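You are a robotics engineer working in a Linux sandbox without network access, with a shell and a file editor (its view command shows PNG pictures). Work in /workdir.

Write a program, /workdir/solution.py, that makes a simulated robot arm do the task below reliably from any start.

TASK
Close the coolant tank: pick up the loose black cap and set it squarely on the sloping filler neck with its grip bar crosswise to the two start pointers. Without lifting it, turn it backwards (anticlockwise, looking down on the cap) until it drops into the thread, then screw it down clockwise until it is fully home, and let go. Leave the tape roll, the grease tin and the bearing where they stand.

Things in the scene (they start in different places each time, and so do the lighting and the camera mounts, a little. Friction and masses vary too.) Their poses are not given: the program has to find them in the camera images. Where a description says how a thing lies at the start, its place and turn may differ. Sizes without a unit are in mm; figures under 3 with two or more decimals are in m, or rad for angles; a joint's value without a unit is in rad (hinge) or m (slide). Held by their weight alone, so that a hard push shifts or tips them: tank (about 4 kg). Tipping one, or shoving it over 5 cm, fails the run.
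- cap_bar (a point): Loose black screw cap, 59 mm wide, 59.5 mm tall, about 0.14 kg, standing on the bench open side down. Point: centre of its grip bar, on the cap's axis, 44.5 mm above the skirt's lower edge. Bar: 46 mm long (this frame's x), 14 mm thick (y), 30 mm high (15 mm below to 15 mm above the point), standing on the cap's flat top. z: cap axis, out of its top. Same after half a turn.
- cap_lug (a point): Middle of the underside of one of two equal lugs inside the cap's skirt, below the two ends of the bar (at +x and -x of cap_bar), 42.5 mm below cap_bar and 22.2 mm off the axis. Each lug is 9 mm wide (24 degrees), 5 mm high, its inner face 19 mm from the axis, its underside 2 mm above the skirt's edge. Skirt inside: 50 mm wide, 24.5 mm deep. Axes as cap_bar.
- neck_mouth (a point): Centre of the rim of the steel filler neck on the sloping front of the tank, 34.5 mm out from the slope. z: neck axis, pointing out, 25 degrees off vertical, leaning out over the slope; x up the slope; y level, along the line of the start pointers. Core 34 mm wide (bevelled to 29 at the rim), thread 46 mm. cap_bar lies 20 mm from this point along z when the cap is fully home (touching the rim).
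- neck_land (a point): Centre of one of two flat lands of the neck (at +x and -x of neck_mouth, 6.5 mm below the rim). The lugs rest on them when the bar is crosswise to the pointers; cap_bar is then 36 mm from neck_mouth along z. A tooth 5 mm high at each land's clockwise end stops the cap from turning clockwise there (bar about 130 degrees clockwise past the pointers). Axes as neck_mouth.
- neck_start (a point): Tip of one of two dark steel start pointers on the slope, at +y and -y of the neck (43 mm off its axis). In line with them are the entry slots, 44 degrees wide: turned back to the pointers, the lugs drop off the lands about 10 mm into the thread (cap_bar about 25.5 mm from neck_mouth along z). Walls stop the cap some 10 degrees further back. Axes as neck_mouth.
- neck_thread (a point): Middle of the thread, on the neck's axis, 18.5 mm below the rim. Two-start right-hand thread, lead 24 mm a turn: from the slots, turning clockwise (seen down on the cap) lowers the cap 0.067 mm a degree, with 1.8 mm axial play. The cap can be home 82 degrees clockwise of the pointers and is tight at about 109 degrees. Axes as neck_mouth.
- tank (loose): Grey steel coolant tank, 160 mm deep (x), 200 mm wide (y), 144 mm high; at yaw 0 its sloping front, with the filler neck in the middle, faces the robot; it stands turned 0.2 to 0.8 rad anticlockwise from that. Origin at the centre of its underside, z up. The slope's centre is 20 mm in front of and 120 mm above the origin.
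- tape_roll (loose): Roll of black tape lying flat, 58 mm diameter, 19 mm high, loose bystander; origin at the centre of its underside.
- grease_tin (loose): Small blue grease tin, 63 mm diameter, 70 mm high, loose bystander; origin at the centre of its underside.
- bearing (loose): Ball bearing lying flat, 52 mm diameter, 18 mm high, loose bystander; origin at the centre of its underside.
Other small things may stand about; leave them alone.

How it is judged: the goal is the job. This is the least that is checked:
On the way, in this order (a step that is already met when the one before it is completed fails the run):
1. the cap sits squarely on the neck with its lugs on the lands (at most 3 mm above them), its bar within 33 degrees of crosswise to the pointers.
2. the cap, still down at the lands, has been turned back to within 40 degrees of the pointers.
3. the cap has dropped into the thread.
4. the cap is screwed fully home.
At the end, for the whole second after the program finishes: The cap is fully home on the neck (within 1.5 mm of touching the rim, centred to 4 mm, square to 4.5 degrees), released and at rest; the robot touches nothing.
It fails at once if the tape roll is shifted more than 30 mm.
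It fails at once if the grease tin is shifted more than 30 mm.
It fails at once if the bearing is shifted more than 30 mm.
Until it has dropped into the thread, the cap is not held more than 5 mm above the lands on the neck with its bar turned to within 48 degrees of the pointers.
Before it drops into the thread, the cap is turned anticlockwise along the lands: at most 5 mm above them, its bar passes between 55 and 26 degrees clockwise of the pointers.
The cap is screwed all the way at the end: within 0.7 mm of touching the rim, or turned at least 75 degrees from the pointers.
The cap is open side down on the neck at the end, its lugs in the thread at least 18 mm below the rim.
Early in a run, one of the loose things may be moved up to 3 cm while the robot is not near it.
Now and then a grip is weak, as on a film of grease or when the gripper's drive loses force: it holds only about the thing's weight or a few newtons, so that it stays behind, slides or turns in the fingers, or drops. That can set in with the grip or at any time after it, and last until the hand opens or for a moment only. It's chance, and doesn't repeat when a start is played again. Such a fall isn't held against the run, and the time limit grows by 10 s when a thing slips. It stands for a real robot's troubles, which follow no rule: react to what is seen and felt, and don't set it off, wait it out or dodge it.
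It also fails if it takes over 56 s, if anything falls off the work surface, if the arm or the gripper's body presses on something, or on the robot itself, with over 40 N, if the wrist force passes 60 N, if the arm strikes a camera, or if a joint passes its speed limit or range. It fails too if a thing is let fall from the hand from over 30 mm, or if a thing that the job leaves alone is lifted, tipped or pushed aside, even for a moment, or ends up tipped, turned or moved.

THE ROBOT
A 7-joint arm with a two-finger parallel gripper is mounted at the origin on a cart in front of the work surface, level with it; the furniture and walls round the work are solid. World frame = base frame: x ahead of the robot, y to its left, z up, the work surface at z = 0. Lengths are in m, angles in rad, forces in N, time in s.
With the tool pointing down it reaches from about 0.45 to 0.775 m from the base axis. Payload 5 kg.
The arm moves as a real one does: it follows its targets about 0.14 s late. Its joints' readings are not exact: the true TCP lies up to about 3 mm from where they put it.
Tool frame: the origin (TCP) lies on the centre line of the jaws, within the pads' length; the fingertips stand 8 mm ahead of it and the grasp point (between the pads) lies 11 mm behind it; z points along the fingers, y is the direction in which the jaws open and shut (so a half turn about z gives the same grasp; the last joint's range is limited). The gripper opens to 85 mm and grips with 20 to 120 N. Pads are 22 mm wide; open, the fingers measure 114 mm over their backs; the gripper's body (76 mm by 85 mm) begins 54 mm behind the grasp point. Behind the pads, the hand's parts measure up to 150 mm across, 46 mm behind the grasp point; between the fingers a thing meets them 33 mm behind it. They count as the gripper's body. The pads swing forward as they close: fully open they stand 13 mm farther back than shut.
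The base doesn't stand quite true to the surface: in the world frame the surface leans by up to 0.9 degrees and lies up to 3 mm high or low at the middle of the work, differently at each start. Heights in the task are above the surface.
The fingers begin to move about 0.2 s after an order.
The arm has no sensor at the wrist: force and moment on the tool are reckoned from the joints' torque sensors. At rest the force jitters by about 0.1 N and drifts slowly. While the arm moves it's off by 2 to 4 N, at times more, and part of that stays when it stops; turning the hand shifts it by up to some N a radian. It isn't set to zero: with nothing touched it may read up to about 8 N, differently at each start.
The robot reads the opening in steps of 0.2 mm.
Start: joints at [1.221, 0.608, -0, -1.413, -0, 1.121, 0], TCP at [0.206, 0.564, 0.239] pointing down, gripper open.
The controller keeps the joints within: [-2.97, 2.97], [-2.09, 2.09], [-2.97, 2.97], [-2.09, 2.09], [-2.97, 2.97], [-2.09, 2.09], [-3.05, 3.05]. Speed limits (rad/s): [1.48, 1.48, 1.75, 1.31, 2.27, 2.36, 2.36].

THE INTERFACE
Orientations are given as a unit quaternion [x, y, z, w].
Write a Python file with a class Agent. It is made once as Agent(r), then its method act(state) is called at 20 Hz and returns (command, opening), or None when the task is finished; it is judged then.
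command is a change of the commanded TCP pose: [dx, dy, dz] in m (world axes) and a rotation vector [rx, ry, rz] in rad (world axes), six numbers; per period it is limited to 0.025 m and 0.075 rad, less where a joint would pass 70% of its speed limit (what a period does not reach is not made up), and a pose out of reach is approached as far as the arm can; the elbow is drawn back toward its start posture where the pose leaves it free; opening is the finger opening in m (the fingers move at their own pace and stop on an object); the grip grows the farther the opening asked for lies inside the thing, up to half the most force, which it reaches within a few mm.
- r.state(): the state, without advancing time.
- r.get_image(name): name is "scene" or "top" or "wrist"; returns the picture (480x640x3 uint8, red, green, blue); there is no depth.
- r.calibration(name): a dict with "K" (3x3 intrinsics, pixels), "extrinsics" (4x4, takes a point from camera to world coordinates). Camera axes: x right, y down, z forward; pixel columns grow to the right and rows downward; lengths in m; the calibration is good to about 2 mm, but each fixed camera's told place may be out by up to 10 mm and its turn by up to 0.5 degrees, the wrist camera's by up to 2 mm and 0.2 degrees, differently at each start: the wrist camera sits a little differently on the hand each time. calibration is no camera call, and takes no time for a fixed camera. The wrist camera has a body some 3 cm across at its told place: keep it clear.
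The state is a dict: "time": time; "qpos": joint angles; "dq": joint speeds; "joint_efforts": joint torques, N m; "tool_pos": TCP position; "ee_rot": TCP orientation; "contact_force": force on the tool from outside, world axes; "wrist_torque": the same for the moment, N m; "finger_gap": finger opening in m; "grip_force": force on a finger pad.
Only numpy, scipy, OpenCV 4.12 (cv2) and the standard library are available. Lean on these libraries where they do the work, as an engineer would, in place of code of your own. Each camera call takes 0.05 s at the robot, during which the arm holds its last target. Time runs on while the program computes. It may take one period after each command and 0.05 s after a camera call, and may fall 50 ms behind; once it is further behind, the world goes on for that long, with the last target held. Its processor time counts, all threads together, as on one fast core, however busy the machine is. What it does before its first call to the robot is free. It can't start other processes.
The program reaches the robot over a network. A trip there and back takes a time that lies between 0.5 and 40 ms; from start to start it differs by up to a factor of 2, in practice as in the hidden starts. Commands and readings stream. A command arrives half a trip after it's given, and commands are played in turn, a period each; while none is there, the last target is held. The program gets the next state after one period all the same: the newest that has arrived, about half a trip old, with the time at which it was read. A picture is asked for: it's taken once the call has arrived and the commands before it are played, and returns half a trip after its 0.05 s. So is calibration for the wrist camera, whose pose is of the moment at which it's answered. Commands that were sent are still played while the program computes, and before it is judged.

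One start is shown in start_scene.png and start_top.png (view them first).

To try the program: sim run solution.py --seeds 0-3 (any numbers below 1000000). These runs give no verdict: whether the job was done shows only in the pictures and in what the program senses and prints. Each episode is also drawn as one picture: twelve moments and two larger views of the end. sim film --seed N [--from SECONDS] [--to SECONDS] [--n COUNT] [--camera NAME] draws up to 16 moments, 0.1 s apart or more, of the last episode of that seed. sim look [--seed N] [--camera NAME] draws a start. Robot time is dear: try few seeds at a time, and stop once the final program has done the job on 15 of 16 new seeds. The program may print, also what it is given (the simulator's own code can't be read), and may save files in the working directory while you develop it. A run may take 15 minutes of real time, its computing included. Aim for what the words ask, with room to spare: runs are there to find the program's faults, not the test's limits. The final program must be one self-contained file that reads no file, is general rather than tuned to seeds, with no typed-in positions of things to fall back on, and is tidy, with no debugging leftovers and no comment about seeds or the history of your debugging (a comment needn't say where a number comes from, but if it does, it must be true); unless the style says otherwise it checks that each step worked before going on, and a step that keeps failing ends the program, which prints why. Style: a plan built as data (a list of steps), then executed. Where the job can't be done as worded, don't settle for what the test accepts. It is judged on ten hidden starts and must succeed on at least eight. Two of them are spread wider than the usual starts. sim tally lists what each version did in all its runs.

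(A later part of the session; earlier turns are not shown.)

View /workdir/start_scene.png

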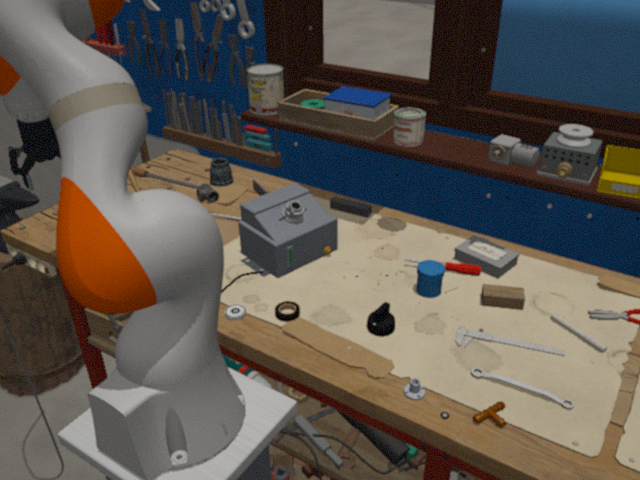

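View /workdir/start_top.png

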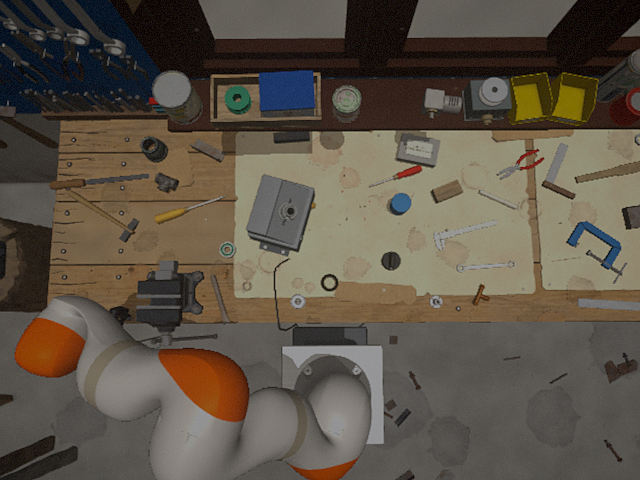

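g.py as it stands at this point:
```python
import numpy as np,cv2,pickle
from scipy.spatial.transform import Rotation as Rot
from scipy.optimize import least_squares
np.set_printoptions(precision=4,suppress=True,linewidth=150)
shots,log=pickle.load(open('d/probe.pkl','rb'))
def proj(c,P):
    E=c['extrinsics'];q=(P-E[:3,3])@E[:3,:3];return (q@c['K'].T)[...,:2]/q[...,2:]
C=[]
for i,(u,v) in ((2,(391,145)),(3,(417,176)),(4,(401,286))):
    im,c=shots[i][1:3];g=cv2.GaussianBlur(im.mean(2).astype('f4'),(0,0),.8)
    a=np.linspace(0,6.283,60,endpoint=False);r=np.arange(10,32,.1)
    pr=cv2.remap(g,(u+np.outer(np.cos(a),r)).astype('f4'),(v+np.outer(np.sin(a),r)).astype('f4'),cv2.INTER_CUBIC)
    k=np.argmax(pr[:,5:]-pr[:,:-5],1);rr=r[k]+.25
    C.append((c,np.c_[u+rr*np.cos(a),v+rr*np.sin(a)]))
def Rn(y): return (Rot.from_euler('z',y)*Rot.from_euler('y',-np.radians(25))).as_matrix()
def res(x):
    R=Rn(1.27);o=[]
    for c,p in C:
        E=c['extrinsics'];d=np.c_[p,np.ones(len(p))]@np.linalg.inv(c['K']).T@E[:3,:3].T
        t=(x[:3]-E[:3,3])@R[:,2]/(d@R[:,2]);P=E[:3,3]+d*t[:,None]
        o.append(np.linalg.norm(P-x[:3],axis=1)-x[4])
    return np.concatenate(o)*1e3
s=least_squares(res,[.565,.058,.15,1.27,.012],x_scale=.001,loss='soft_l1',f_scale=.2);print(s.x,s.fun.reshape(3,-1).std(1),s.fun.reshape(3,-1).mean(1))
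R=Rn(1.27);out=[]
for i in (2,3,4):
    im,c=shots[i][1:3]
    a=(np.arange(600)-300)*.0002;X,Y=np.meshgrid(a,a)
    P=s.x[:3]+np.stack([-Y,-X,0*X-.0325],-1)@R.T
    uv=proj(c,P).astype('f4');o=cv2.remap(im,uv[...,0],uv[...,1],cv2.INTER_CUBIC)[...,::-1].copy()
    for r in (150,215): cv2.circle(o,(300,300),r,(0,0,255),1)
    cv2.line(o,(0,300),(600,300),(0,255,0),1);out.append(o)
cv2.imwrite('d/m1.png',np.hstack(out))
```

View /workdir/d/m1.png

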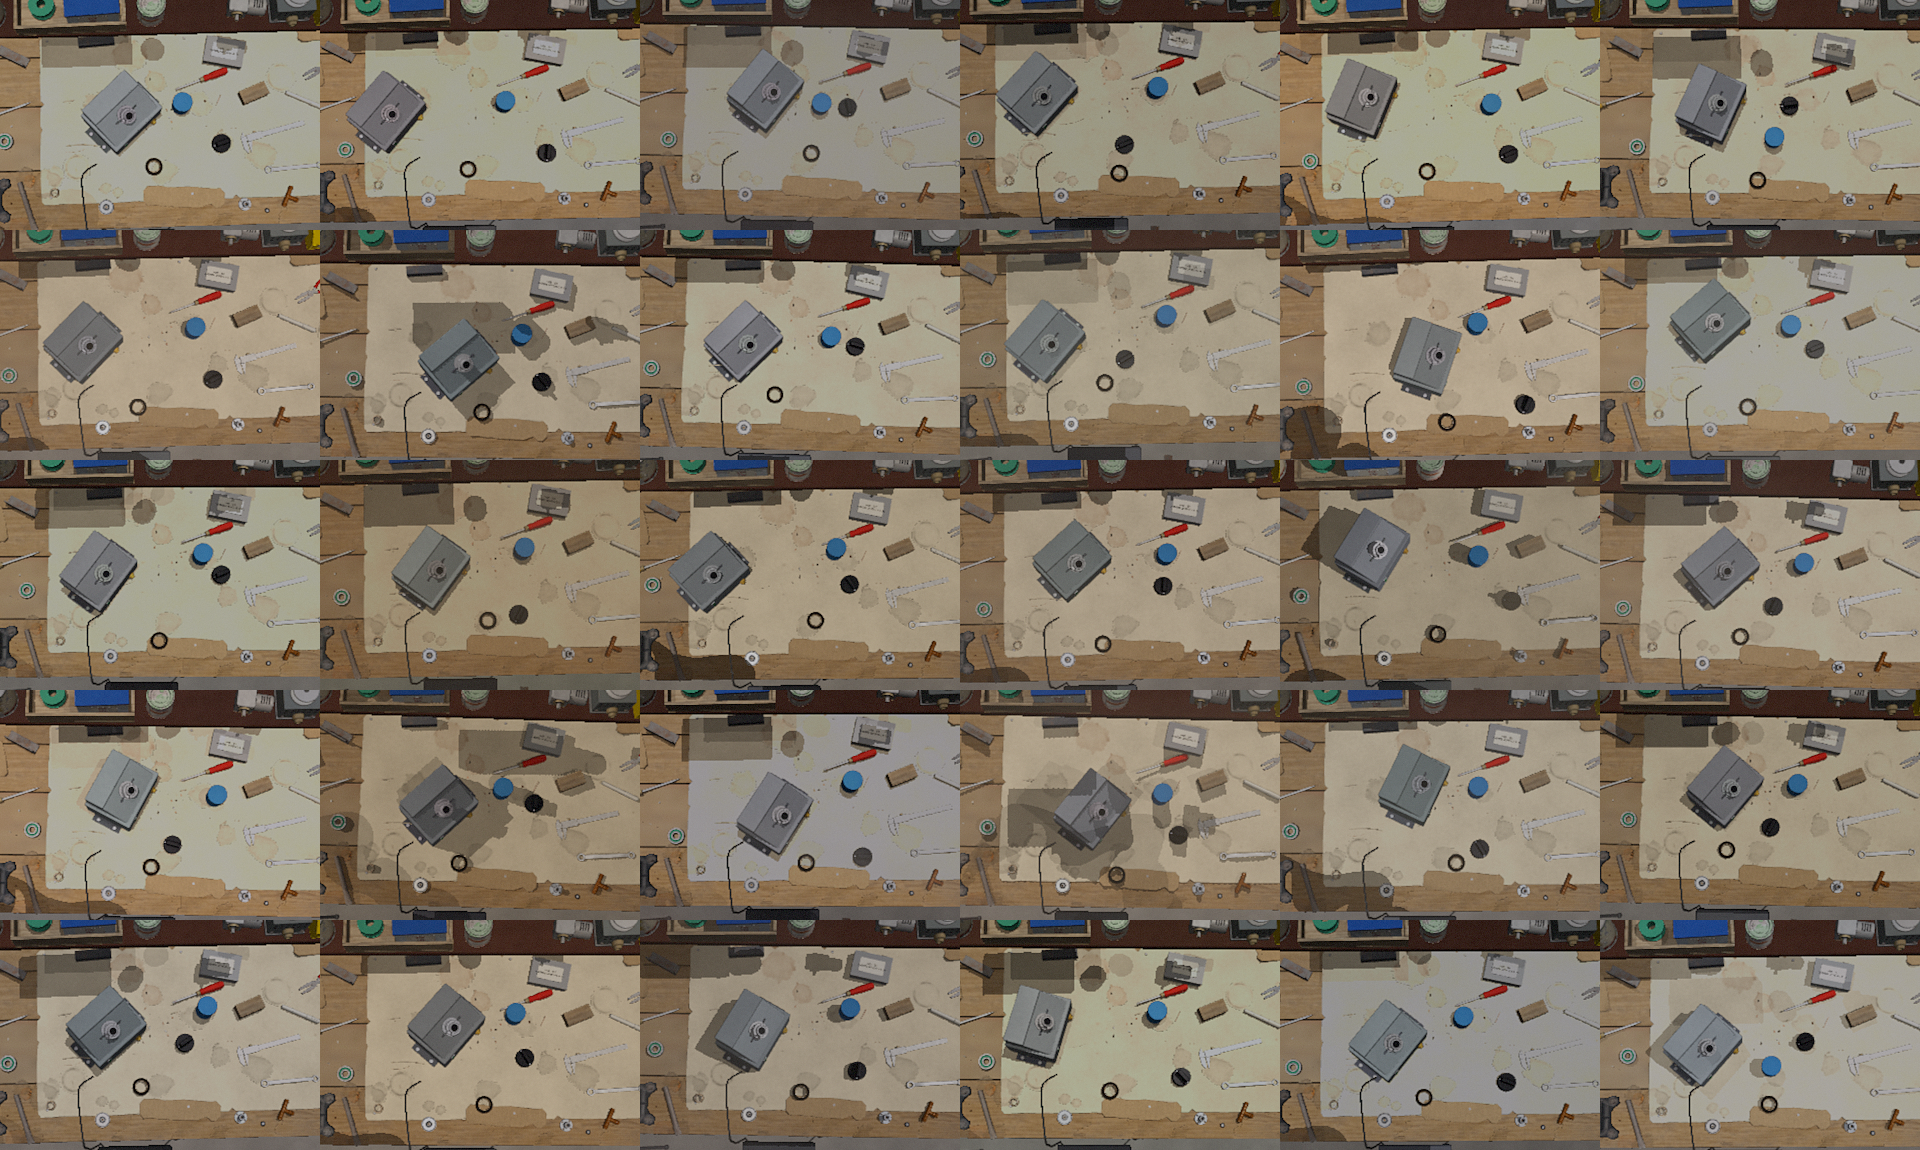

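```bash
cd /workdir; for s in $(seq 4 33); do f=$(sim look --seed $s --camera scene | awk '{print $2}'); mv $f looks/s$s.png; done; python3 -c "
import cv2,numpy as np
I=[cv2.imread('looks/s%d.png'%i)[140:380,180:500] for i in (6,9,11,13,17,20,23,24,25,26,27,31)]
cv2.imwrite('d/m1.png',np.vstack([np.hstack(I[k:k+4]) for k in range(0,12,4)]))"
```

View /workdir/d/m1.png

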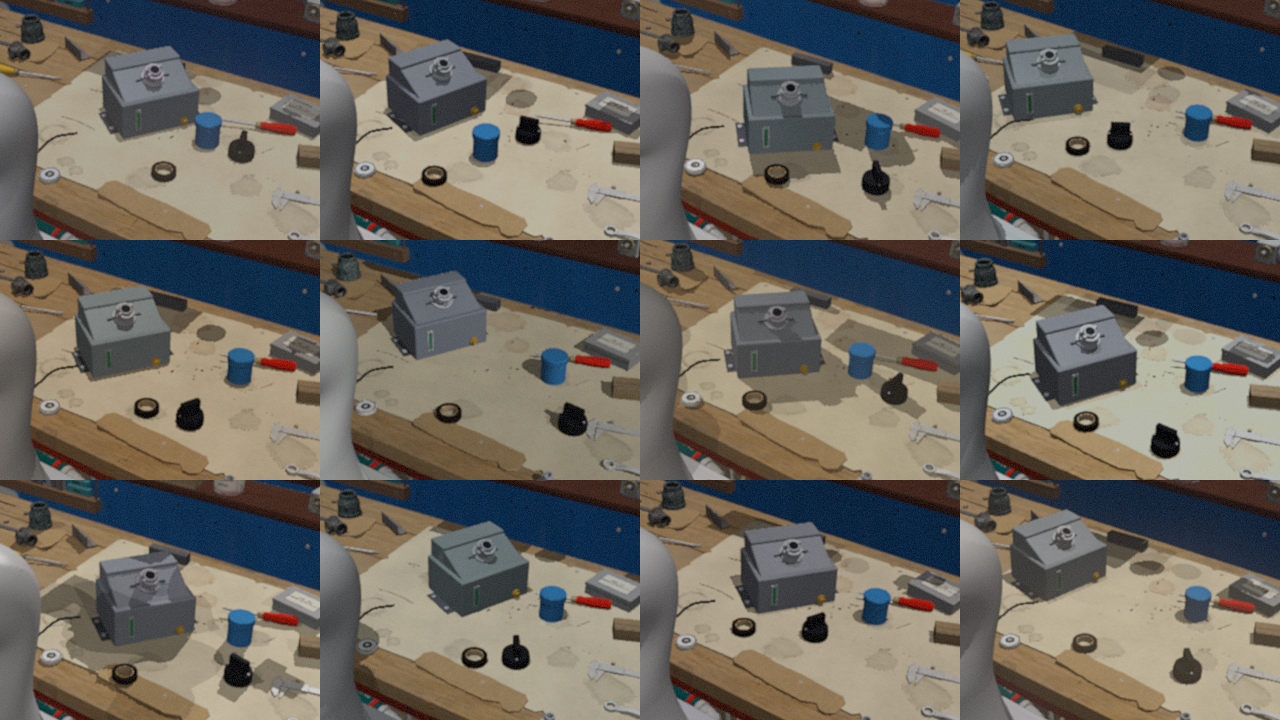

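```bash
cd /workdir; cat > part1.py <<'E'
"""Close the coolant tank: pick up the cap, seat it on the filler neck, turn it back until it
drops into the thread, screw it home and let go.

The fixed cameras give rough places. The wrist camera fits edge models of the cap and the neck,
and the force reading guides the cap on the neck. PLAN, at the end of the file, lists the steps.
Poses are 4x4 matrices; units are m, rad, N and s.
"""
from collections import Counter, namedtuple

import cv2
import numpy as np
from scipy.optimize import least_squares
from scipy.spatial.transform import Rotation

cv2.setNumThreads(1)

MM = 1e-3
DEG = np.pi / 180
PERIOD = 0.05
UP = np.array([0.0, 0.0, 1.0])

# The cap's frame lies at the centre of its bar, x along the bar, z out of its top.
CAP_BAR_HEIGHT = 44.5 * MM
CAP_PROFILE = np.array([(29.0, -44.5), (29.0, -20.0), (27.5, -15.0)]) * MM    # radius, z
CAP_MARKS = np.array([(25.5, 0, -15.0), (-25.5, 0, -15.0)]) * MM              # white dots
BAR_HALF = np.array([23.0, 7.0, 15.0]) * MM

# The neck's frame lies at the centre of its rim, x up the slope, z out along its axis.
NECK_TILT = 25 * DEG
NECK_IN_TANK = np.array([-20 - 34.5 * np.sin(NECK_TILT), 0, 120 + 34.5 * np.cos(NECK_TILT)]) * MM
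BORE_RADIUS = 11.7 * MM
POINTER_TIP, POINTER_HALF_WIDTH, POINTER_Z = 43 * MM, 3 * MM, -32.5 * MM


# ---------------------------------------------------------------- geometry

def pose(position=(0, 0, 0), rotvec=(0, 0, 0)):
    T = np.eye(4)
    T[:3, :3] = Rotation.from_rotvec(rotvec).as_matrix()
    T[:3, 3] = position
    return T


def rotvec_of(T):
    return Rotation.from_matrix(T[:3, :3]).as_rotvec()


def apply(T, points):
    """Points (n, 3) through a pose or a stack of poses."""
    return points @ np.swapaxes(T[..., :3, :3], -1, -2) + T[..., None, :3, 3]


def variations(T, **ranges):
    """T moved in its own frame by every combination of x, y, z, pitch and yaw given."""
    axes = [ranges.get(name, [0.0]) for name in ("x", "y", "z", "roll", "pitch", "yaw")]
    grid = np.stack(np.meshgrid(*axes), -1).reshape(-1, 6)
    moves = np.tile(np.eye(4), (len(grid), 1, 1))
    moves[:, :3, :3] = Rotation.from_rotvec(grid[:, 3:]).as_matrix()
    moves[:, :3, 3] = grid[:, :3]
    return T @ moves


def span(limit, step):
    return np.arange(-limit, limit + step / 2, step)


def circle(n):
    angle = np.arange(n) * 2 * np.pi / n
    return np.c_[np.cos(angle), np.sin(angle)]


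def wrap(angle, period=2 * np.pi):
    return (angle + period / 2) % period - period / 2


def neck_pose(position, yaw):
    return pose(position, yaw * UP) @ pose(rotvec=(0, -NECK_TILT, 0))


# ---------------------------------------------------------------- vision

class View:
    """A picture with its camera. Brightness is logarithmic, so shade leaves contrasts alike."""

    def __init__(self, image, K, camera):
        self.image, self.K, self.camera = image, K, camera
        self.to_camera = np.linalg.inv(camera)
        self.light = np.log(cv2.GaussianBlur(image.astype(np.float32), (0, 0), 0.8).max(2) + 10)
        self.soft = cv2.GaussianBlur(self.light, (0, 0), 1.5)

    def project(self, points):
        q = apply(self.to_camera, points) @ self.K.T
        return q[..., :2] / q[..., 2:]

    def pixels_per_metre(self, point):
        return self.K[0, 0] / apply(self.to_camera, point[None])[0, 2]


def sample(image, pixels):
    flat = pixels.astype(np.float32).reshape(-1, pixels.shape[-2], 2)
    values = cv2.remap(image, flat, None, cv2.INTER_LINEAR, borderMode=cv2.BORDER_REPLICATE)
    return values.reshape(pixels.shape[:-1] + image.shape[2:])


def peaks(score, count, radius):
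    """Indices of the highest local maxima of a map."""
    is_top = score == cv2.dilate(score, np.ones((2 * radius + 1,) * 2, np.uint8))
    found = np.argwhere(is_top & (score > 0))
    return [tuple(i) for i in found[np.argsort(-score[tuple(found.T)])[:count]]]


def dark_discs(view, height, inner, outer, cell):
    """Map over the arm's reach of how much a disc at this height is darker than all round it."""
    x, y = np.meshgrid(np.arange(0.2, 0.9, cell), np.arange(-0.7, 0.7, cell), indexing="ij")
    points = np.stack([x, y, np.full_like(x, height)], -1)
    flat = sample(view.light, view.project(points))
    size = 2 * round(inner / cell) + 1
    disc = cv2.getStructuringElement(cv2.MORPH_ELLIPSE, (size, size)).astype(np.float32)
    ring = [np.roll(flat, d, (0, 1)) for d in np.round(circle(12) * outer / cell).astype(int)]
    score = np.sort(np.stack(ring, -1))[..., 2] - cv2.filter2D(flat, -1, disc / disc.sum())
    score[(np.hypot(x, y) < 0.36) | (np.hypot(x, y) > 0.85) | (x < 0.25)] = 0
    return points, score


def rough_caps(top, scene):
    """Likely places of the cap, best first: a dark disc from above and a dark body from aside."""
    points, score = dark_discs(top, 25 * MM, 18 * MM, 39 * MM, 3 * MM)
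    darkness = cv2.blur(scene.light, (71, 71)) - cv2.blur(scene.light, (15, 19))
    darkness = cv2.dilate(darkness, np.ones((21, 21), np.uint8))
    score *= np.maximum(sample(darkness, scene.project(points)), 0.1)
    return [(np.r_[points[i][:2], CAP_BAR_HEIGHT], score[i]) for i in peaks(score, 3, 12)]


def rough_neck(top):
    """The neck's pose from above: the dark bore with the tank's outline round it, and a score."""
    points, score = dark_discs(top, NECK_IN_TANK[2], 6 * MM, 17 * MM, 3 * MM)
    corners = np.array([(-80, -100, 92), (-80, 100, 92), (20, 97, 140), (80, 97, 144),
                        (80, -97, 144), (20, -97, 140)]) * MM - NECK_IN_TANK
    sides = np.roll(corners, -1, 0) - corners
    outward = np.cross(UP, sides) / np.linalg.norm(sides, axis=1, keepdims=True)
    outline = np.concatenate([corners + u * sides for u in np.linspace(0.1, 0.9, 8)])
    across = np.tile(outward, (8, 1)) * 5 * MM
    colour = np.log(cv2.GaussianBlur(top.image.astype(np.float32), (0, 0), 0.8) + 10)
    best = (0.0, None)
    for i in peaks(score, 6, 6):
        poses = variations(pose(points[i]), yaw=span(np.pi, 2 * DEG))
        step = (sample(colour, top.project(apply(poses, outline + across)))
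                - sample(colour, top.project(apply(poses, outline - across))))
        match = np.minimum(np.abs(step).max(-1), 0.3).mean(1) / 0.3
        T = poses[match.argmax()]
        if match.max() > best[0]:
            best = (match.max(), neck_pose(T[:3, 3], np.arctan2(T[1, 0], T[0, 0])))
    return best[1], best[0]


# An edge model maps (view, poses) to model points and their image normals, dark to light.

def fixed_edges(points, normals):
    def model(view, poses):
        d = view.project(apply(poses, points + normals * MM)) - view.project(apply(poses, points))
        return points, d / np.linalg.norm(d, axis=-1, keepdims=True)
    return model


def bore_points(n):
    outward = np.c_[circle(n), np.zeros(n)]
    return outward * BORE_RADIUS, outward


def pointer_points():
    rows = [(side * POINTER_HALF_WIDTH, end * y, POINTER_Z, side, 0, 0)
            for end in (-1, 1) for side in (-1, 1) for y in np.linspace(33, 41, 7) * MM]
    rows += [(x, end * POINTER_TIP, POINTER_Z, 0, end, 0)
             for end in (-1, 1) for x in np.linspace(-1.5, 1.5, 6) * MM]
    return np.hsplit(np.array(rows), 2)


BORE_EDGES = fixed_edges(*bore_points(20))
POINTER_EDGES = fixed_edges(*pointer_points())
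NECK_EDGES = fixed_edges(*map(np.vstack, zip(bore_points(48), pointer_points())))


def cap_outline(directions, ring_size):
    """The skirt's silhouette: its outermost point in each of the given image directions."""
    body = np.vstack([np.c_[circle(ring_size) * r, np.full(ring_size, z)] for r, z in CAP_PROFILE])

    def model(view, poses):
        reach = directions @ np.swapaxes(view.project(apply(poses, body)), -1, -2)
        return body[reach.argmax(-1)], directions
    return model


def best_pose(view, poses, model, gap=3.0):
    """The pose whose model edges have the most contrast."""
    points, normals = model(view, poses)
    pixels = view.project(apply(poses, points))
    step = sample(view.soft, pixels + gap * normals) - sample(view.soft, pixels - gap * normals)
    return poses[np.sqrt(np.clip(step, 0, 0.7)).mean(1).argmax()]


def find_edges(view, pixels, normals, reach):
    """The steepest rise along each normal, to a fraction of a pixel, and whether it is an edge."""
    offsets = span(reach + 1, 0.25)
    lines = pixels[:, None] + offsets[:, None] * normals[:, None]
    along = normals[:, None, ::-1] * (1, -1)
    profile = np.exp(np.mean([sample(view.light, lines + k * along) for k in (-1, 0, 1)], 0))
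    at = (profile[:, 8:] - profile[:, :-8]).argmax(1)
    rows = np.arange(len(at))
    is_edge = (profile[rows, at + 8] > 1.06 * profile[rows, at]) & (at > 0) & (at < len(offsets) - 9)
    return lines[rows, at + 4], is_edge


def fit_pose(view, start, model, spread, spots=None):
    """Refine a pose on image edges and on spots (model points, pixels); spread is the prior's
    standard deviation per coordinate. Returns the pose and the share of edges that agree."""
    spot_points, spot_pixels = spots or (np.zeros((0, 3)), np.zeros((0, 2)))
    x, T = np.zeros(6), start
    for reach in (7, 4, 2.5):
        points, normals = model(view, T)
        edges, ok = find_edges(view, view.project(apply(T, points)), normals, reach)
        everything = np.vstack([points, spot_points])

        def misses(x):
            pixels = view.project(apply(start @ pose(*np.split(x * spread, 2)), everything))
            return (((pixels[:len(points)] - edges) * normals).sum(1)[ok],
                    (pixels[len(points):] - spot_pixels).ravel())

        def residuals(x):
            edge_miss, spot_miss = misses(x)
            return np.r_[np.arcsinh(edge_miss / 0.7), 2 * np.arcsinh(spot_miss / 0.7), x]

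        x = least_squares(residuals, x, method="lm", ftol=1e-4, diff_step=None).x
        T = start @ pose(*np.split(x * spread, 2))
    return T, np.sum(np.abs(misses(x)[0]) < 1.5) / len(points)


def fit_neck(view, guess):
    T = best_pose(view, variations(guess, x=span(50 * MM, 2 * MM), y=span(50 * MM, 2 * MM)),
                  BORE_EDGES)
    T = T @ np.linalg.inv(pose(rotvec=(0, -NECK_TILT, 0)))
    poses = variations(T, z=span(9 * MM, 3 * MM), yaw=span(24 * DEG, DEG))
    T = best_pose(view, poses @ pose(rotvec=(0, -NECK_TILT, 0)), NECK_EDGES)
    return fit_pose(view, T, NECK_EDGES, np.r_[[10 * MM] * 3, 0.5 * DEG, 0.5 * DEG, 5 * DEG])
E
cat > reg.py <<'E'
import cv2,numpy as np,pickle
shots,_=pickle.load(open('d/probe.pkl','rb'))
sift=cv2.SIFT_create();out={}
for s in range(4,34):
    o=[]
    for k,n in enumerate('ts'):
        ref=shots[k][1];im=cv2.imread('looks/%s%d.png'%(n,s))[...,::-1].copy()
        m=np.zeros((480,640),'u1');
        if n=='t': m[125:320,60:]=255
        else: m[200:,230:]=255
        a,da=sift.detectAndCompute(ref,m);b,db=sift.detectAndCompute(im,None)
        mm=[x for x,y in cv2.BFMatcher().knnMatch(da,db,k=2) if x.distance<.8*y.distance]
        H,inl=cv2.estimateAffinePartial2D(np.float32([b[x.trainIdx].pt for x in mm]),np.float32([a[x.queryIdx].pt for x in mm]),ransacReprojThreshold=4)
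        o.append((cv2.warpAffine(im,H,(640,480)),shots[k][2]))
    out[s]=o
pickle.dump(out,open('d/looks.pkl','wb'))
E
python3 reg.py
cat > t1.py <<'E'
from part1 import *
import pickle,time
np.set_printoptions(precision=3,suppress=True,linewidth=150)
L=pickle.load(open('d/looks.pkl','rb'));I=[]
for s,o in L.items():
    t0=time.process_time()
    top,sc=[View(im,c['K'],c['extrinsics']) for im,c in o]
    caps=rough_caps(top,sc);N,m=rough_neck(top)
    print(s,caps[0][0][:2],np.array([c[1] for c in caps]),N[:2,3],round(np.arctan2(N[1,0],N[0,0]),2),round(m,2),round(time.process_time()-t0,2))
    im=top.image[...,::-1].copy()
    cv2.circle(im,tuple(top.project(caps[0][0][None])[0].astype(int)),14,(0,0,255))
    p=top.project(apply(N,np.array([[0,0,0],[-.08,0,0.]]))).astype(int);cv2.line(im,tuple(p[0]),tuple(p[1]),(0,255,0))
    I.append(im[100:330,190:510])
cv2.imwrite('d/m1.png',np.vstack([np.hstack(I[k:k+6]) for k in range(0,30,6)]))
E
python3 t1.py
```

View /workdir/d/m1.png

```text
4 [ 0.476 -0.253] [1.437 0.259 0.216] [0.551 0.038] 0.84 0.79 0.08
5 [ 0.428 -0.265] [2.273 0.388 0.35 ] [0.542 0.221] 0.91 0.78 0.08
6 [ 0.572 -0.202] [0.776 0.25  0.221] [0.59  0.038] 1.01 0.77 0.08
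7 [ 0.44  -0.088] [1.26  0.356 0.309] [0.575 0.158] 0.84 0.85 0.07
8 [ 0.425 -0.277] [1.176 0.258 0.223] [0.596 0.155] 1.26 0.81 0.08
9 [ 0.581 -0.124] [2.808 0.321 0.296] [0.566 0.098] 1.26 0.8 0.08
10 [ 0.431 -0.244] [0.931 0.138 0.137] [0.53  0.146] 0.84 0.86 0.08
11 [ 0.455 -0.235] [2.209 0.224 0.161] [0.494 0.008] 0.8 0.79 0.08
12 [ 0.557 -0.235] [2.415 0.284 0.269] [0.533 0.104] 0.87 0.82 0.08
13 [ 0.485 -0.049] [1.407 0.22  0.195] [0.518 0.17 ] 0.87 0.76 0.08
14 [ 0.371 -0.307] [1.171 0.185 0.14 ] [ 0.515 -0.034] 1.29 0.82 0.08
15 [ 0.536 -0.208] [1.187 0.226 0.201] [0.596 0.098] 0.8 0.83 0.08
16 [ 0.545 -0.238] [2.323 0.306 0.289] [0.53  0.128] 1.01 0.92 0.08
17 [ 0.407 -0.163] [1.566 0.221 0.215] [0.533 0.08 ] 1.01 0.87 0.08
18 [ 0.521 -0.193] [1.36  0.294 0.233] [0.533 0.233] 0.77 0.75 0.07
19 [ 0.518 -0.193] [2.308 0.412 0.236] [0.572 0.077] 0.84 0.87 0.08
20 [ 0.464 -0.289] [0.615 0.403 0.36 ] [0.608 0.119] 1.08 0.76 0.07
21 [ 0.47  -0.103] [1.649 0.348 0.268] [0.56  0.047] 0.84 0.88 0.08
22 [ 0.446 -0.082] [1.02  0.291 0.193] [0.593 0.053] 1.19 0.81 0.08
23 [ 0.557 -0.244] [1.409 0.179 0.139] [0.512 0.041] 0.84 0.83 0.08
24 [ 0.374 -0.232] [1.242 0.402 0.367] [0.488 0.02 ] 1.08 0.85 0.08
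25 [ 0.446 -0.25 ] [1.273 0.225 0.224] [ 0.506 -0.001] 1.01 0.77 0.08
26 [ 0.416 -0.175] [1.524 0.282 0.248] [0.602 0.005] 1.22 0.75 0.08
27 [ 0.467 -0.1  ] [2.559 0.372 0.348] [0.569 0.023] 0.98 0.87 0.08
28 [ 0.518 -0.145] [1.134 0.279 0.272] [0.545 0.077] 0.77 0.92 0.08
29 [ 0.497 -0.187] [2.568 0.302 0.161] [0.572 0.041] 0.94 0.88 0.08
30 [ 0.431 -0.22 ] [2.369 0.317 0.212] [0.533 0.083] 1.15 0.86 0.08
31 [ 0.41  -0.259] [1.102 0.486 0.294] [0.572 0.167] 1.4 0.78 0.08
32 [ 0.404 -0.271] [2.448 0.324 0.289] [0.509 0.08 ] 0.94 0.83 0.07
33 [ 0.554 -0.172] [1.371 0.249 0.205] [0.515 0.125] 0.91 0.82 0.08
```

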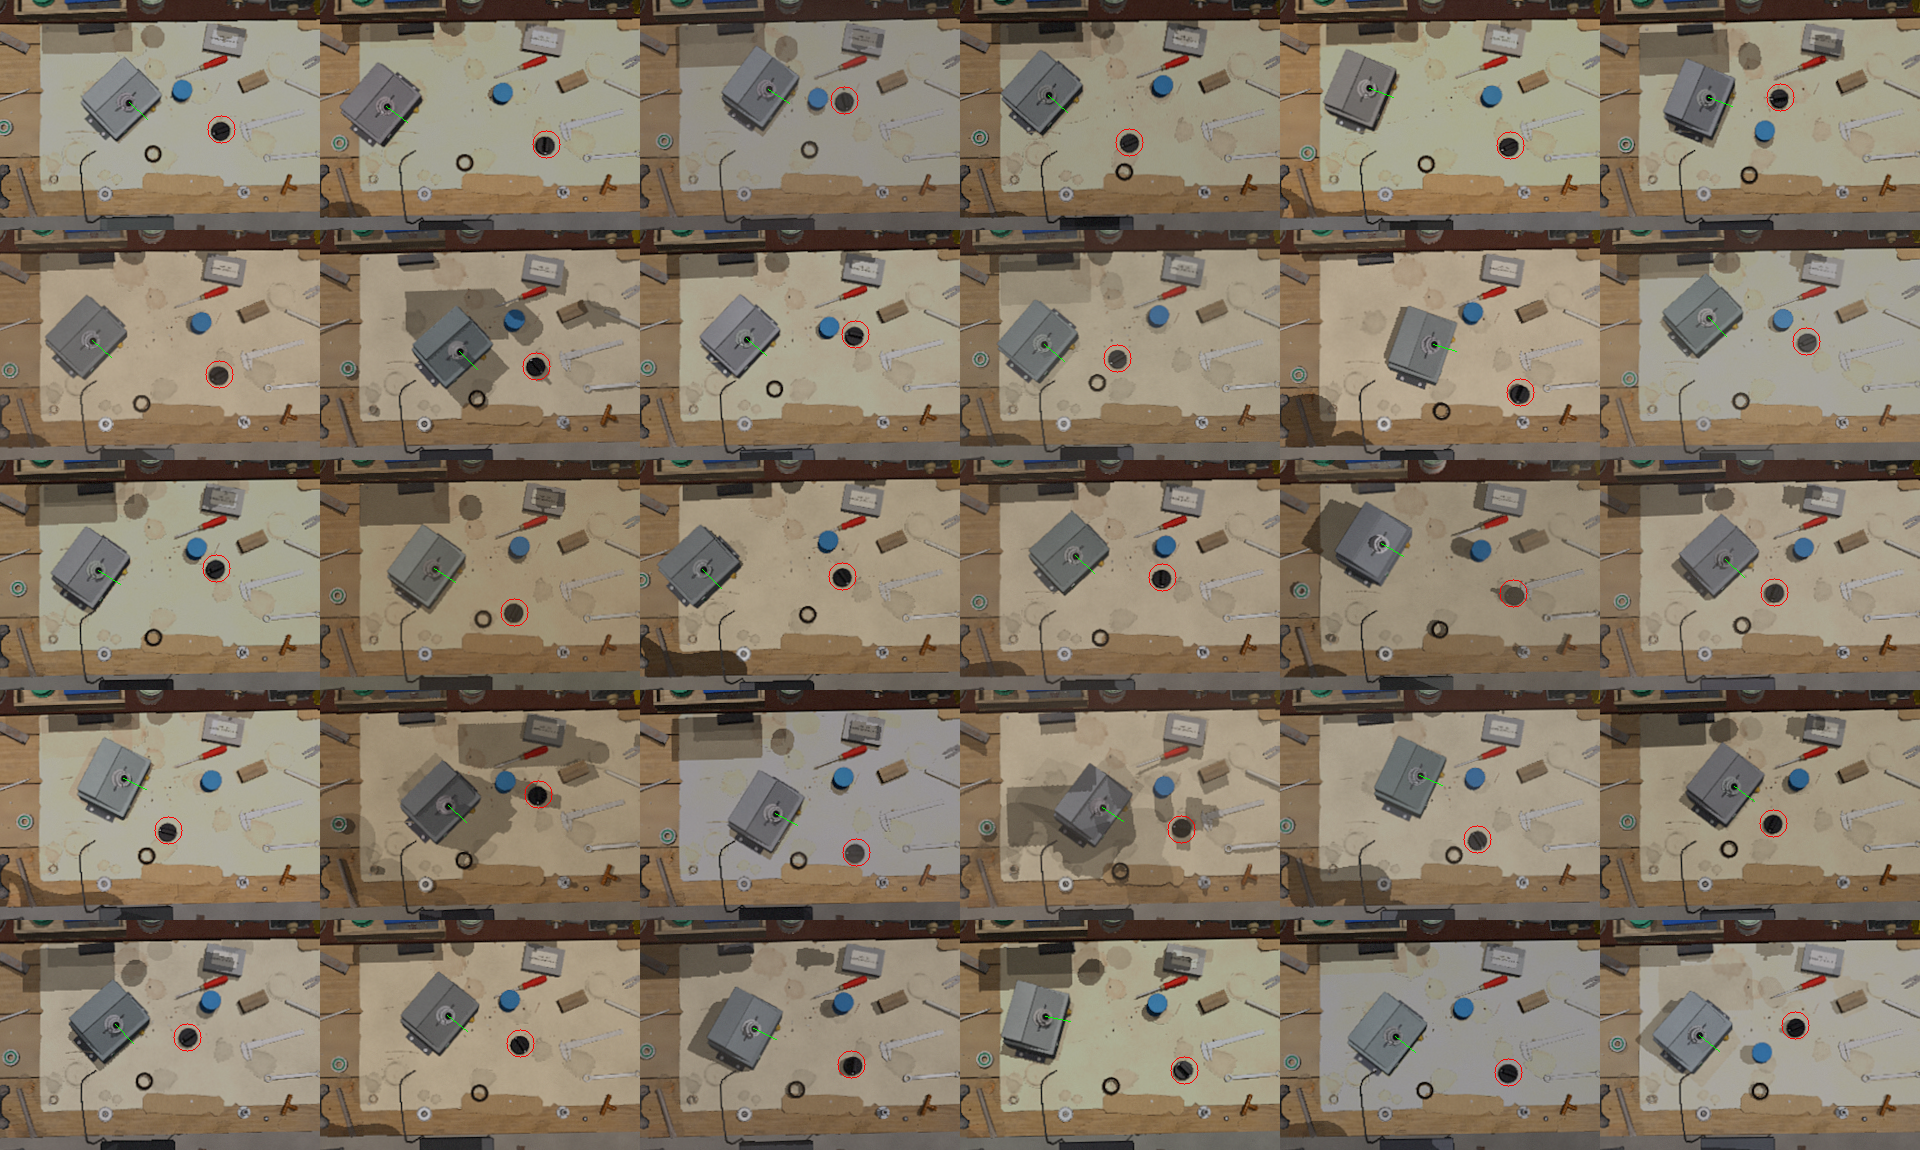

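```bash
cd /workdir; cat >> part1.py <<'E'


def behind_bar(view, T, pixels, margin):
    corners = BAR_HALF * [(x, y, z) for x in (-1, 1) for y in (-1, 1) for z in (-1, 1)]
    hull = cv2.convexHull(view.project(apply(T, corners)).astype(np.float32))
    return np.array([cv2.pointPolygonTest(hull, tuple(p), True) > -margin for p in pixels])


def mark_map(view, T):
    """How much each place looks like one of the cap's white marks."""
    size = 4 * MM * view.pixels_per_metre(T[:3, 3])
    smooth = cv2.GaussianBlur(view.light, (0, 0), size / 6)
    kernel = np.ones((2 * int(size) + 1,) * 2, np.uint8)
    return cv2.morphologyEx(smooth, cv2.MORPH_TOPHAT, kernel)


def find_marks(view, T, marks, candidates):
    """Those of the marks that are seen near where the pose puts them: (points, pixels)."""
    reach = round(4.5 * MM * view.pixels_per_metre(T[:3, 3]))
    points, pixels = [], []
    for point, pixel in zip(candidates, view.project(apply(T, candidates))):
        patch = cv2.getRectSubPix(marks, (2 * reach + 1,) * 2, tuple(pixel))
        if patch.max() > 0.25:
            _, labels = cv2.connectedComponents((patch > 0.65 * patch.max()).astype(np.uint8))
            blob = np.argwhere(labels == labels.flat[patch.argmax()])
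            points.append(point)
            pixels.append(pixel + blob.mean(0)[::-1] - reach)
    return np.reshape(points, (-1, 3)), np.reshape(pixels, (-1, 2))


def fit_standing_cap(view, guess, search):
    """A cap with its axis about along guess's z, within `search` of it and at any turn."""
    grid = span(search, 2.5 * MM)
    T = best_pose(view, variations(guess, x=grid, y=grid), cap_outline(circle(20), 20))
    spread = np.r_[10 * MM, 10 * MM, 4 * MM, 0.5 * DEG, 0.5 * DEG, 10 * DEG]
    T, _ = fit_pose(view, T, cap_outline(circle(60), 120), spread)
    marks = mark_map(view, T)
    poses = variations(T, yaw=span(90 * DEG, DEG))
    T = poses[sample(marks, view.project(apply(poses, CAP_MARKS))).sum(1).argmax()]
    points, normals = cap_outline(circle(90), 120)(view, T)
    clear = ~behind_bar(view, T, view.project(apply(T, points)), 4)
    in_sight = ~behind_bar(view, T, view.project(apply(T, CAP_MARKS)), -1)
    spots = find_marks(view, T, marks, CAP_MARKS[in_sight])
    T, agreement = fit_pose(view, T, cap_outline(normals[clear], 120), spread, spots)
    return T, agreement if len(spots[0]) else 0.0
E
cat > viz.py <<'E'
import cv2,numpy as np
def crop(S,view,T,kind,h=90,g=1.0,size=540):
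    c=view.project(T[None,:3,3]-(T[:3,2]*.02))[0]; k=size/(2*h)
    A=np.array([[k,0,-k*(c[0]-h)],[0,k,-k*(c[1]-h)]])
    im=cv2.warpAffine(view.image[...,::-1],A,(size,size),flags=cv2.INTER_CUBIC)
    im=(255*(im/255.)**(.5 if kind=='cap' else .8)).astype('u1')
    if kind=='cap': P=np.vstack([S.cap_outline(S.circle(60),120)(view,T)[0],S.CAP_MARKS,S.BAR_HALF*[(x,y,1) for x in(-1,1) for y in (-1,1)]])
    else: P=S.NECK_EDGES(view,T)[0]
    for p in view.project(S.apply(T,P)): cv2.circle(im,tuple(np.round(A@[*p,1]).astype(int)),1,(0,0,255),-1)
    return im
def sheet(I,f,n=3):
    while len(I)%n: I.append(0*I[0])
    cv2.imwrite(f,np.vstack([np.hstack(I[k:k+n]) for k in range(0,len(I),n)]))
E
cat > t2.py <<'E'
from part1 import *
import part1 as S,pickle,time,viz
np.set_printoptions(precision=4,suppress=True,linewidth=150)
shots,_=pickle.load(open('d/probe.pkl','rb'))
V=[View(s[1],s[2]['K'],s[2]['extrinsics']) for s in shots]
N,_=rough_neck(V[0]);c=rough_caps(V[0],V[1])[0][0];print(N[:3,3],c);I=[]
for i in (2,3,4):
    t=time.process_time();T,a=fit_neck(V[i],N);print(T[:3,3],Rotation.from_matrix(T[:3,:3]).as_euler('ZYX',degrees=True),a,time.process_time()-t);I.append(viz.crop(S,V[i],T,'neck'))
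for i in (6,7,8):
    t=time.process_time();T,a=fit_standing_cap(V[i],pose(c),.05);print(T[:3,3],Rotation.from_matrix(T[:3,:3]).as_euler('ZYX',degrees=True),a,time.process_time()-t);I.append(viz.crop(S,V[i],T,'cap'))
viz.sheet(I,'d/m1.png')
E
python3 t2.py
```

View /workdir/d/m1.png

```text
[0.569  0.056  0.1513] [ 0.56   -0.238   0.0445]
[0.5755 0.0443 0.1514] [ 72.2755 -25.4844   0.7302] 1.0 0.022480908999999993
[0.5759 0.0445 0.1518] [ 72.3043 -25.5107   0.6821] 1.0 0.022177309000000145
[0.5736 0.0427 0.1499] [ 72.3627 -25.3246   0.9548] 1.0 0.022075817999999803
[ 0.5599 -0.2736  0.0562] [31.0846  0.2255  0.2462] 0.925 0.038595245
[ 0.5611 -0.2738  0.0518] [31.4153  0.7829  0.1185] 0.875 0.035192734
[ 0.561  -0.2739  0.0517] [31.4146  0.7981  0.1581] 0.8875 0.033604242000000006
```

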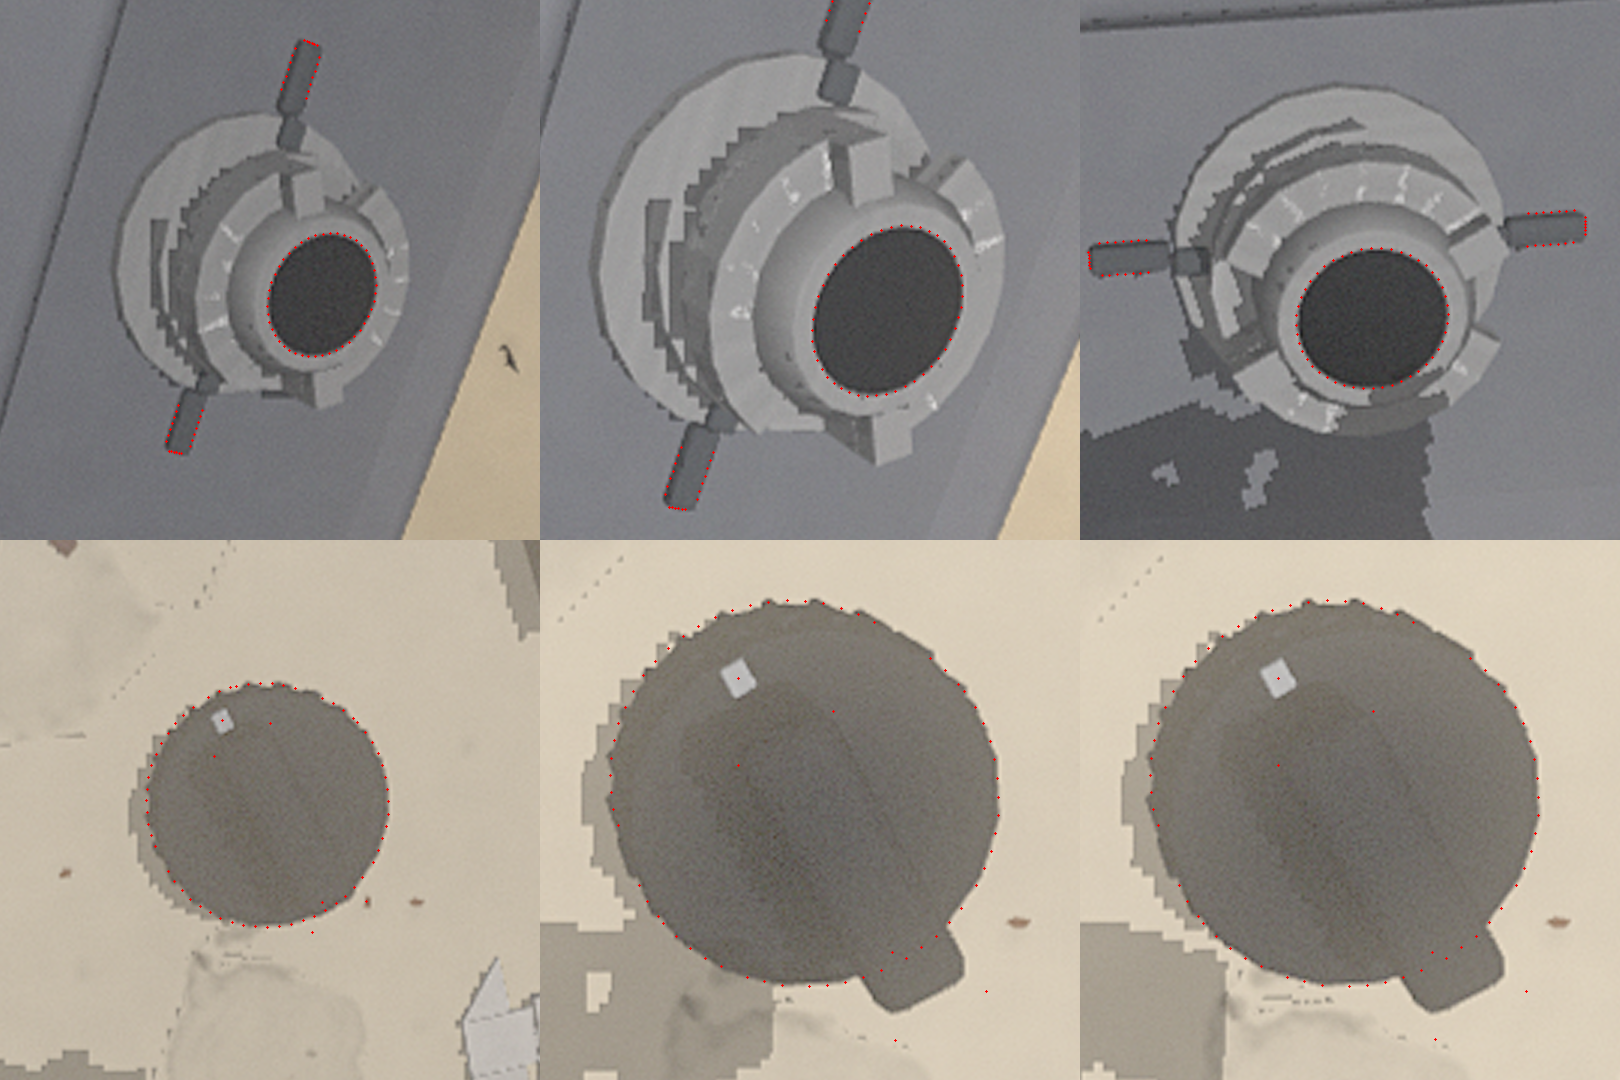

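```bash
cd /workdir; sed -i 's/\[(29.0, -44.5), (29.0, -20.0), (27.5, -15.0)\]/[(29.7, -44.5), (29.7, -20.0), (28.2, -15.0)]/' part1.py
cat > part2.py <<'E'


# ---------------------------------------------------------------- the arm

FLIP = pose(rotvec=(np.pi, 0, 0))    # between a frame with z up and the tool pointing down it


def azimuth(T):
    return np.arctan2(T[1, 3], T[0, 3])


def lean_and_twist(hand):
    """The hand's turn as a lean from the vertical and a twist that follows the last joint."""
    axis = -hand[:3, 2]
    lean = np.cross(UP, axis) / np.sinc(np.arccos(min(axis[2], 1.0)) / np.pi)
    x = pose(rotvec=-lean)[:3, :3] @ hand[:3, 0]
    return lean, wrap(azimuth(hand) - np.arctan2(x[1], x[0]))


class Arm:
    """Motions are generators: each yield is one period's change of the commanded pose."""

    def __init__(self, robot):
        self.robot = robot
        self.state = robot.state()
        self.target = self.hand
        self.opening = 85 * MM
        wrist = robot.calibration("wrist")
        self.wrist_K = np.asarray(wrist["K"])
        self.eye = np.linalg.inv(self.hand) @ wrist["extrinsics"]

    @property
    def hand(self):
        return pose(self.state["tool_pos"], Rotation.from_quat(self.state["ee_rot"]).as_rotvec())

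    def view(self, name):
        image = self.robot.get_image(name)
        if name == "wrist":
            return View(image, self.wrist_K, self.hand @ self.eye)
        told = self.robot.calibration(name)
        return View(image, np.asarray(told["K"]), np.asarray(told["extrinsics"]))

    def step_to(self, T):
        command = np.r_[T[:3, 3] - self.target[:3, 3], rotvec_of(T @ np.linalg.inv(self.target))]
        self.target = T
        return command

    def wait(self, seconds):
        for _ in range(round(seconds / PERIOD)):
            yield np.zeros(6)

    def settle(self):
        """Wait for the arm to stand still, clear of things, and take its pose as the target."""
        yield from self.wait(0.15)
        for _ in range(20):
            before = self.hand
            yield np.zeros(6)
            change = np.linalg.inv(before) @ self.hand
            if (np.linalg.norm(change[:3, 3]) < 0.1 * MM
                    and np.linalg.norm(rotvec_of(change)) < 0.03 * DEG):
                break
        if np.abs(self.hand - self.target).max() > MM:
            self.target = self.hand

    def glide(self, goal, speed=0.35, turn_speed=1.2):
        """Move smoothly to a pose: straight if it is near, else in an arc round the base."""
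        a, b = self.target[:3, 3], goal[:3, 3]
        (lean_a, twist_a), (lean_b, twist_b) = lean_and_twist(self.target), lean_and_twist(goal)
        heading_a, heading_b = azimuth(self.target) - twist_a, azimuth(goal) - twist_b
        polar_a, polar_b = (np.array([np.hypot(*T[:2, 3]), azimuth(T), T[2, 3]])
                            for T in (self.target, goal))
        distance = np.linalg.norm(b - a)
        turn = max(abs(twist_b - twist_a),
                   np.hypot(heading_b - heading_a, 2 * np.linalg.norm(lean_b - lean_a)))
        cruise = max(distance / speed, turn / turn_speed)
        ramp = np.hanning(2 + int(np.clip(round(np.sqrt(cruise) * 14), 1, 12)))[1:-1]
        pace = np.convolve(np.ones(int(cruise / PERIOD) + 1), ramp)
        for u in np.cumsum(pace) / pace.sum():
            radius, bearing, z = polar_a + u * (polar_b - polar_a)
            position = (a + u * (b - a) if distance < 0.16
                        else (radius * np.cos(bearing), radius * np.sin(bearing), z))
            yield self.step_to(pose(position, lean_a + u * (lean_b - lean_a))
                               @ pose(rotvec=(heading_a + u * (heading_b - heading_a)) * UP) @ FLIP)

    def move(self, goal, **speeds):
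        yield from self.glide(goal, **speeds)
        yield from self.settle()
E
cat > exp.py <<'E'
import pickle
np.set_printoptions(precision=4,suppress=True,linewidth=170)
def eul(T): return np.r_[T[:3,3]*1e3,Rotation.from_matrix(T[:3,:3]).as_euler('ZYX',degrees=True)].round(2)
class Agent:
    def __init__(s,r):
        s.a=Arm(r); s.g=s.run(); s.shots=[]; s.log=[]; s.tag=''
    def v(s,n,tag):
        v=s.a.view(n); s.shots.append((tag,v.image,v.K,v.camera,s.a.hand)); return v
    def run(s):
        a=s.a; inv=np.linalg.inv
        top=s.v('top','top'); c=rough_caps(top,s.v('scene','scene'))[0][0]; N,_=rough_neck(top)
        yield from a.move(pose(np.r_[c[:2]+[-.06,0],.21])@FLIP)
        C,q=fit_standing_cap(s.v('wrist','cap'),pose(c),.06); print(eul(C),q)
        H=min((C@pose(rotvec=k*np.pi*UP) for k in (0,1)),key=lambda T:abs(lean_and_twist(T@FLIP)[1]))
        C=pose(H[:3,3],np.arctan2(H[1,0],H[0,0])*UP)
        for off in ((-.05,0,.13),(-.08,.02,.06),(-.03,-.03,.06),(0,0,.06)):
            yield from a.move(C@pose(off)@FLIP)
            C2,q=fit_standing_cap(s.v('wrist','cap'),C,.01); print(eul(C2),q)
        C=pose(C2[:3,3],C2[2,2]*0+ (np.arctan2(C[1,0],C[0,0])+wrap(np.arctan2(C2[1,0],C2[0,0])-np.arctan2(C[1,0],C[0,0]),np.pi))*UP)
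        G=pose((0,0,-.002))@FLIP
        a.opening=.036; yield from a.wait(.3)
        yield from a.move(C@G,speed=.1); s.v('wrist','pre'); s.tag='close'
        a.opening=0; yield from a.wait(.8); s.v('wrist','grip'); s.tag='lift'
        yield from a.move(pose((0,0,.2))@a.target); s.v('wrist','held')
        B=pose(rotvec=np.pi*UP); Ns=[];Hs=[]
        for ang in (90,0):
            yield from a.move(N@B@pose(rotvec=ang*DEG*UP)@pose((-.06,0,.085))@FLIP)
            N,q=fit_neck(s.v('wrist','neck'),N); print(eul(N),q,a.state['qpos'],a.state['time']); Ns.append(N);Hs.append(a.hand)
        A=(Hs[0]-Hs[1])[:3,:2]; d=np.linalg.lstsq(A,(Ns[0]-Ns[1])[:3,3],rcond=None)[0]; print('delta',d*1e3)
        N[:3,3]-=Hs[1][:3,:2]@d
        def at(h,th): return N@B@pose((0,0,h),th*UP)@pose((d[0],0,-.002))@FLIP
        yield from a.glide(at(.075,0))
        yield from a.move(at(.05,0),speed=.1); s.v('wrist','above'); s.tag='down'
        def F(): return N[:3,:3].T@a.state['contact_force']
        h=.05; f0=F()
        while F()[2]-f0[2]<9 and h>.03:
            h-=.00025; yield a.step_to(at(h,0))
        s.tag='hold'; yield from a.wait(.5); s.v('wrist','seated'); print('seated',h,F()-f0)
        s.tag='back'; th=0
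        for i in range(60):
            th=min(th+2*DEG,90*DEG); h+=np.clip((F()[2]-f0[2]-6)*.00002,-.0002,.0002); yield a.step_to(at(h,th))
        s.tag='drop'; 
        while F()[2]-f0[2]<9 and h>.02:
            h-=.00025; yield a.step_to(at(h,th))
        yield from a.wait(.3); s.v('wrist','dropped'); print('dropped',h,F()-f0)
        s.tag='screw'; h+=.0012; hf=h-.006; m0=N[:3,2]@a.state['wrist_torque']
        while th>-35*DEG and N[:3,2]@a.state['wrist_torque']-m0<.8:
            dt=(2 if th>0 else .6)*DEG; th-=dt; h=max(h-dt/DEG*.0667e-3,hf-.0003); yield a.step_to(at(h,th))
        yield from a.wait(.4); print('tight',90-th/DEG); s.v('wrist','tight'); s.tag='open'
        a.opening=.036; yield from a.wait(.6)
        yield from a.move(at(.085,th),speed=.15)
        yield from a.move(at(.085,th)@pose((-.05,0,0)))
        C,q=fit_standing_cap(s.v('wrist','done'),N@pose((0,0,.02)),.01); print(eul(inv(N)@C),q)
        pickle.dump((s.shots,s.log,N),open('d/exp.pkl','wb'))
    def act(s,st):
        s.a.state=st; s.log.append((s.tag,st,s.a.target))
        c=next(s.g,None)
        return None if c is None else (c,s.a.opening)
E
cat part1.py part2.py exp.py > probe.py; sim run probe.py --seeds 4
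```

```text
seed 4: ran (34.68 s, 0.08 s of it while the program computed)
  peaks (forces smoothed over 0.04 s; joint_speed as a share of its limit): {'wrist_N': 30.46, 'joint_speed': 0.51}
  printed:
    [ 481.4  -267.34   48.84  -71.28   -0.05   -0.02] 1.0
    [ 473.68 -252.96   49.91  -71.03    0.45   -0.47] 0.9625
    [ 473.75 -253.39   49.15  -70.58    0.82   -0.69] 0.7777777777777778
    [ 473.6  -253.69   50.32  -69.86    1.1     0.41] 0.9135802469135802
    [ 473.55 -253.2    49.23  -70.68    1.12   -0.23] 0.8125
    [557.78  27.52 149.43  42.55 -24.21   0.97] 0.8977272727272727 [-0.4147  0.2733  0.3323 -2.0632  0.4687  0.6079  0.2687] 14.0417
    [557.02  25.62 150.96  42.6  -23.81   0.45] 0.9659090909090909 [-0.0914  0.3993  0.0007 -1.7833  0.486   0.7391  1.9777] 16.3583
    delta [ 0.1577 -0.896 ]
    seated 0.03824999999999999 [-4.8095  4.7249 28.6722]
    dropped 0.02768600552181727 [-5.1482  9.9616 31.6581]
    tight 115.80000000000008
    [ -0.93  -1.57  23.81 -25.1   -0.79   0.41] 0.85
seed 4 drawn, picture: /workdir/pics/film_3_4.png
1 run
```

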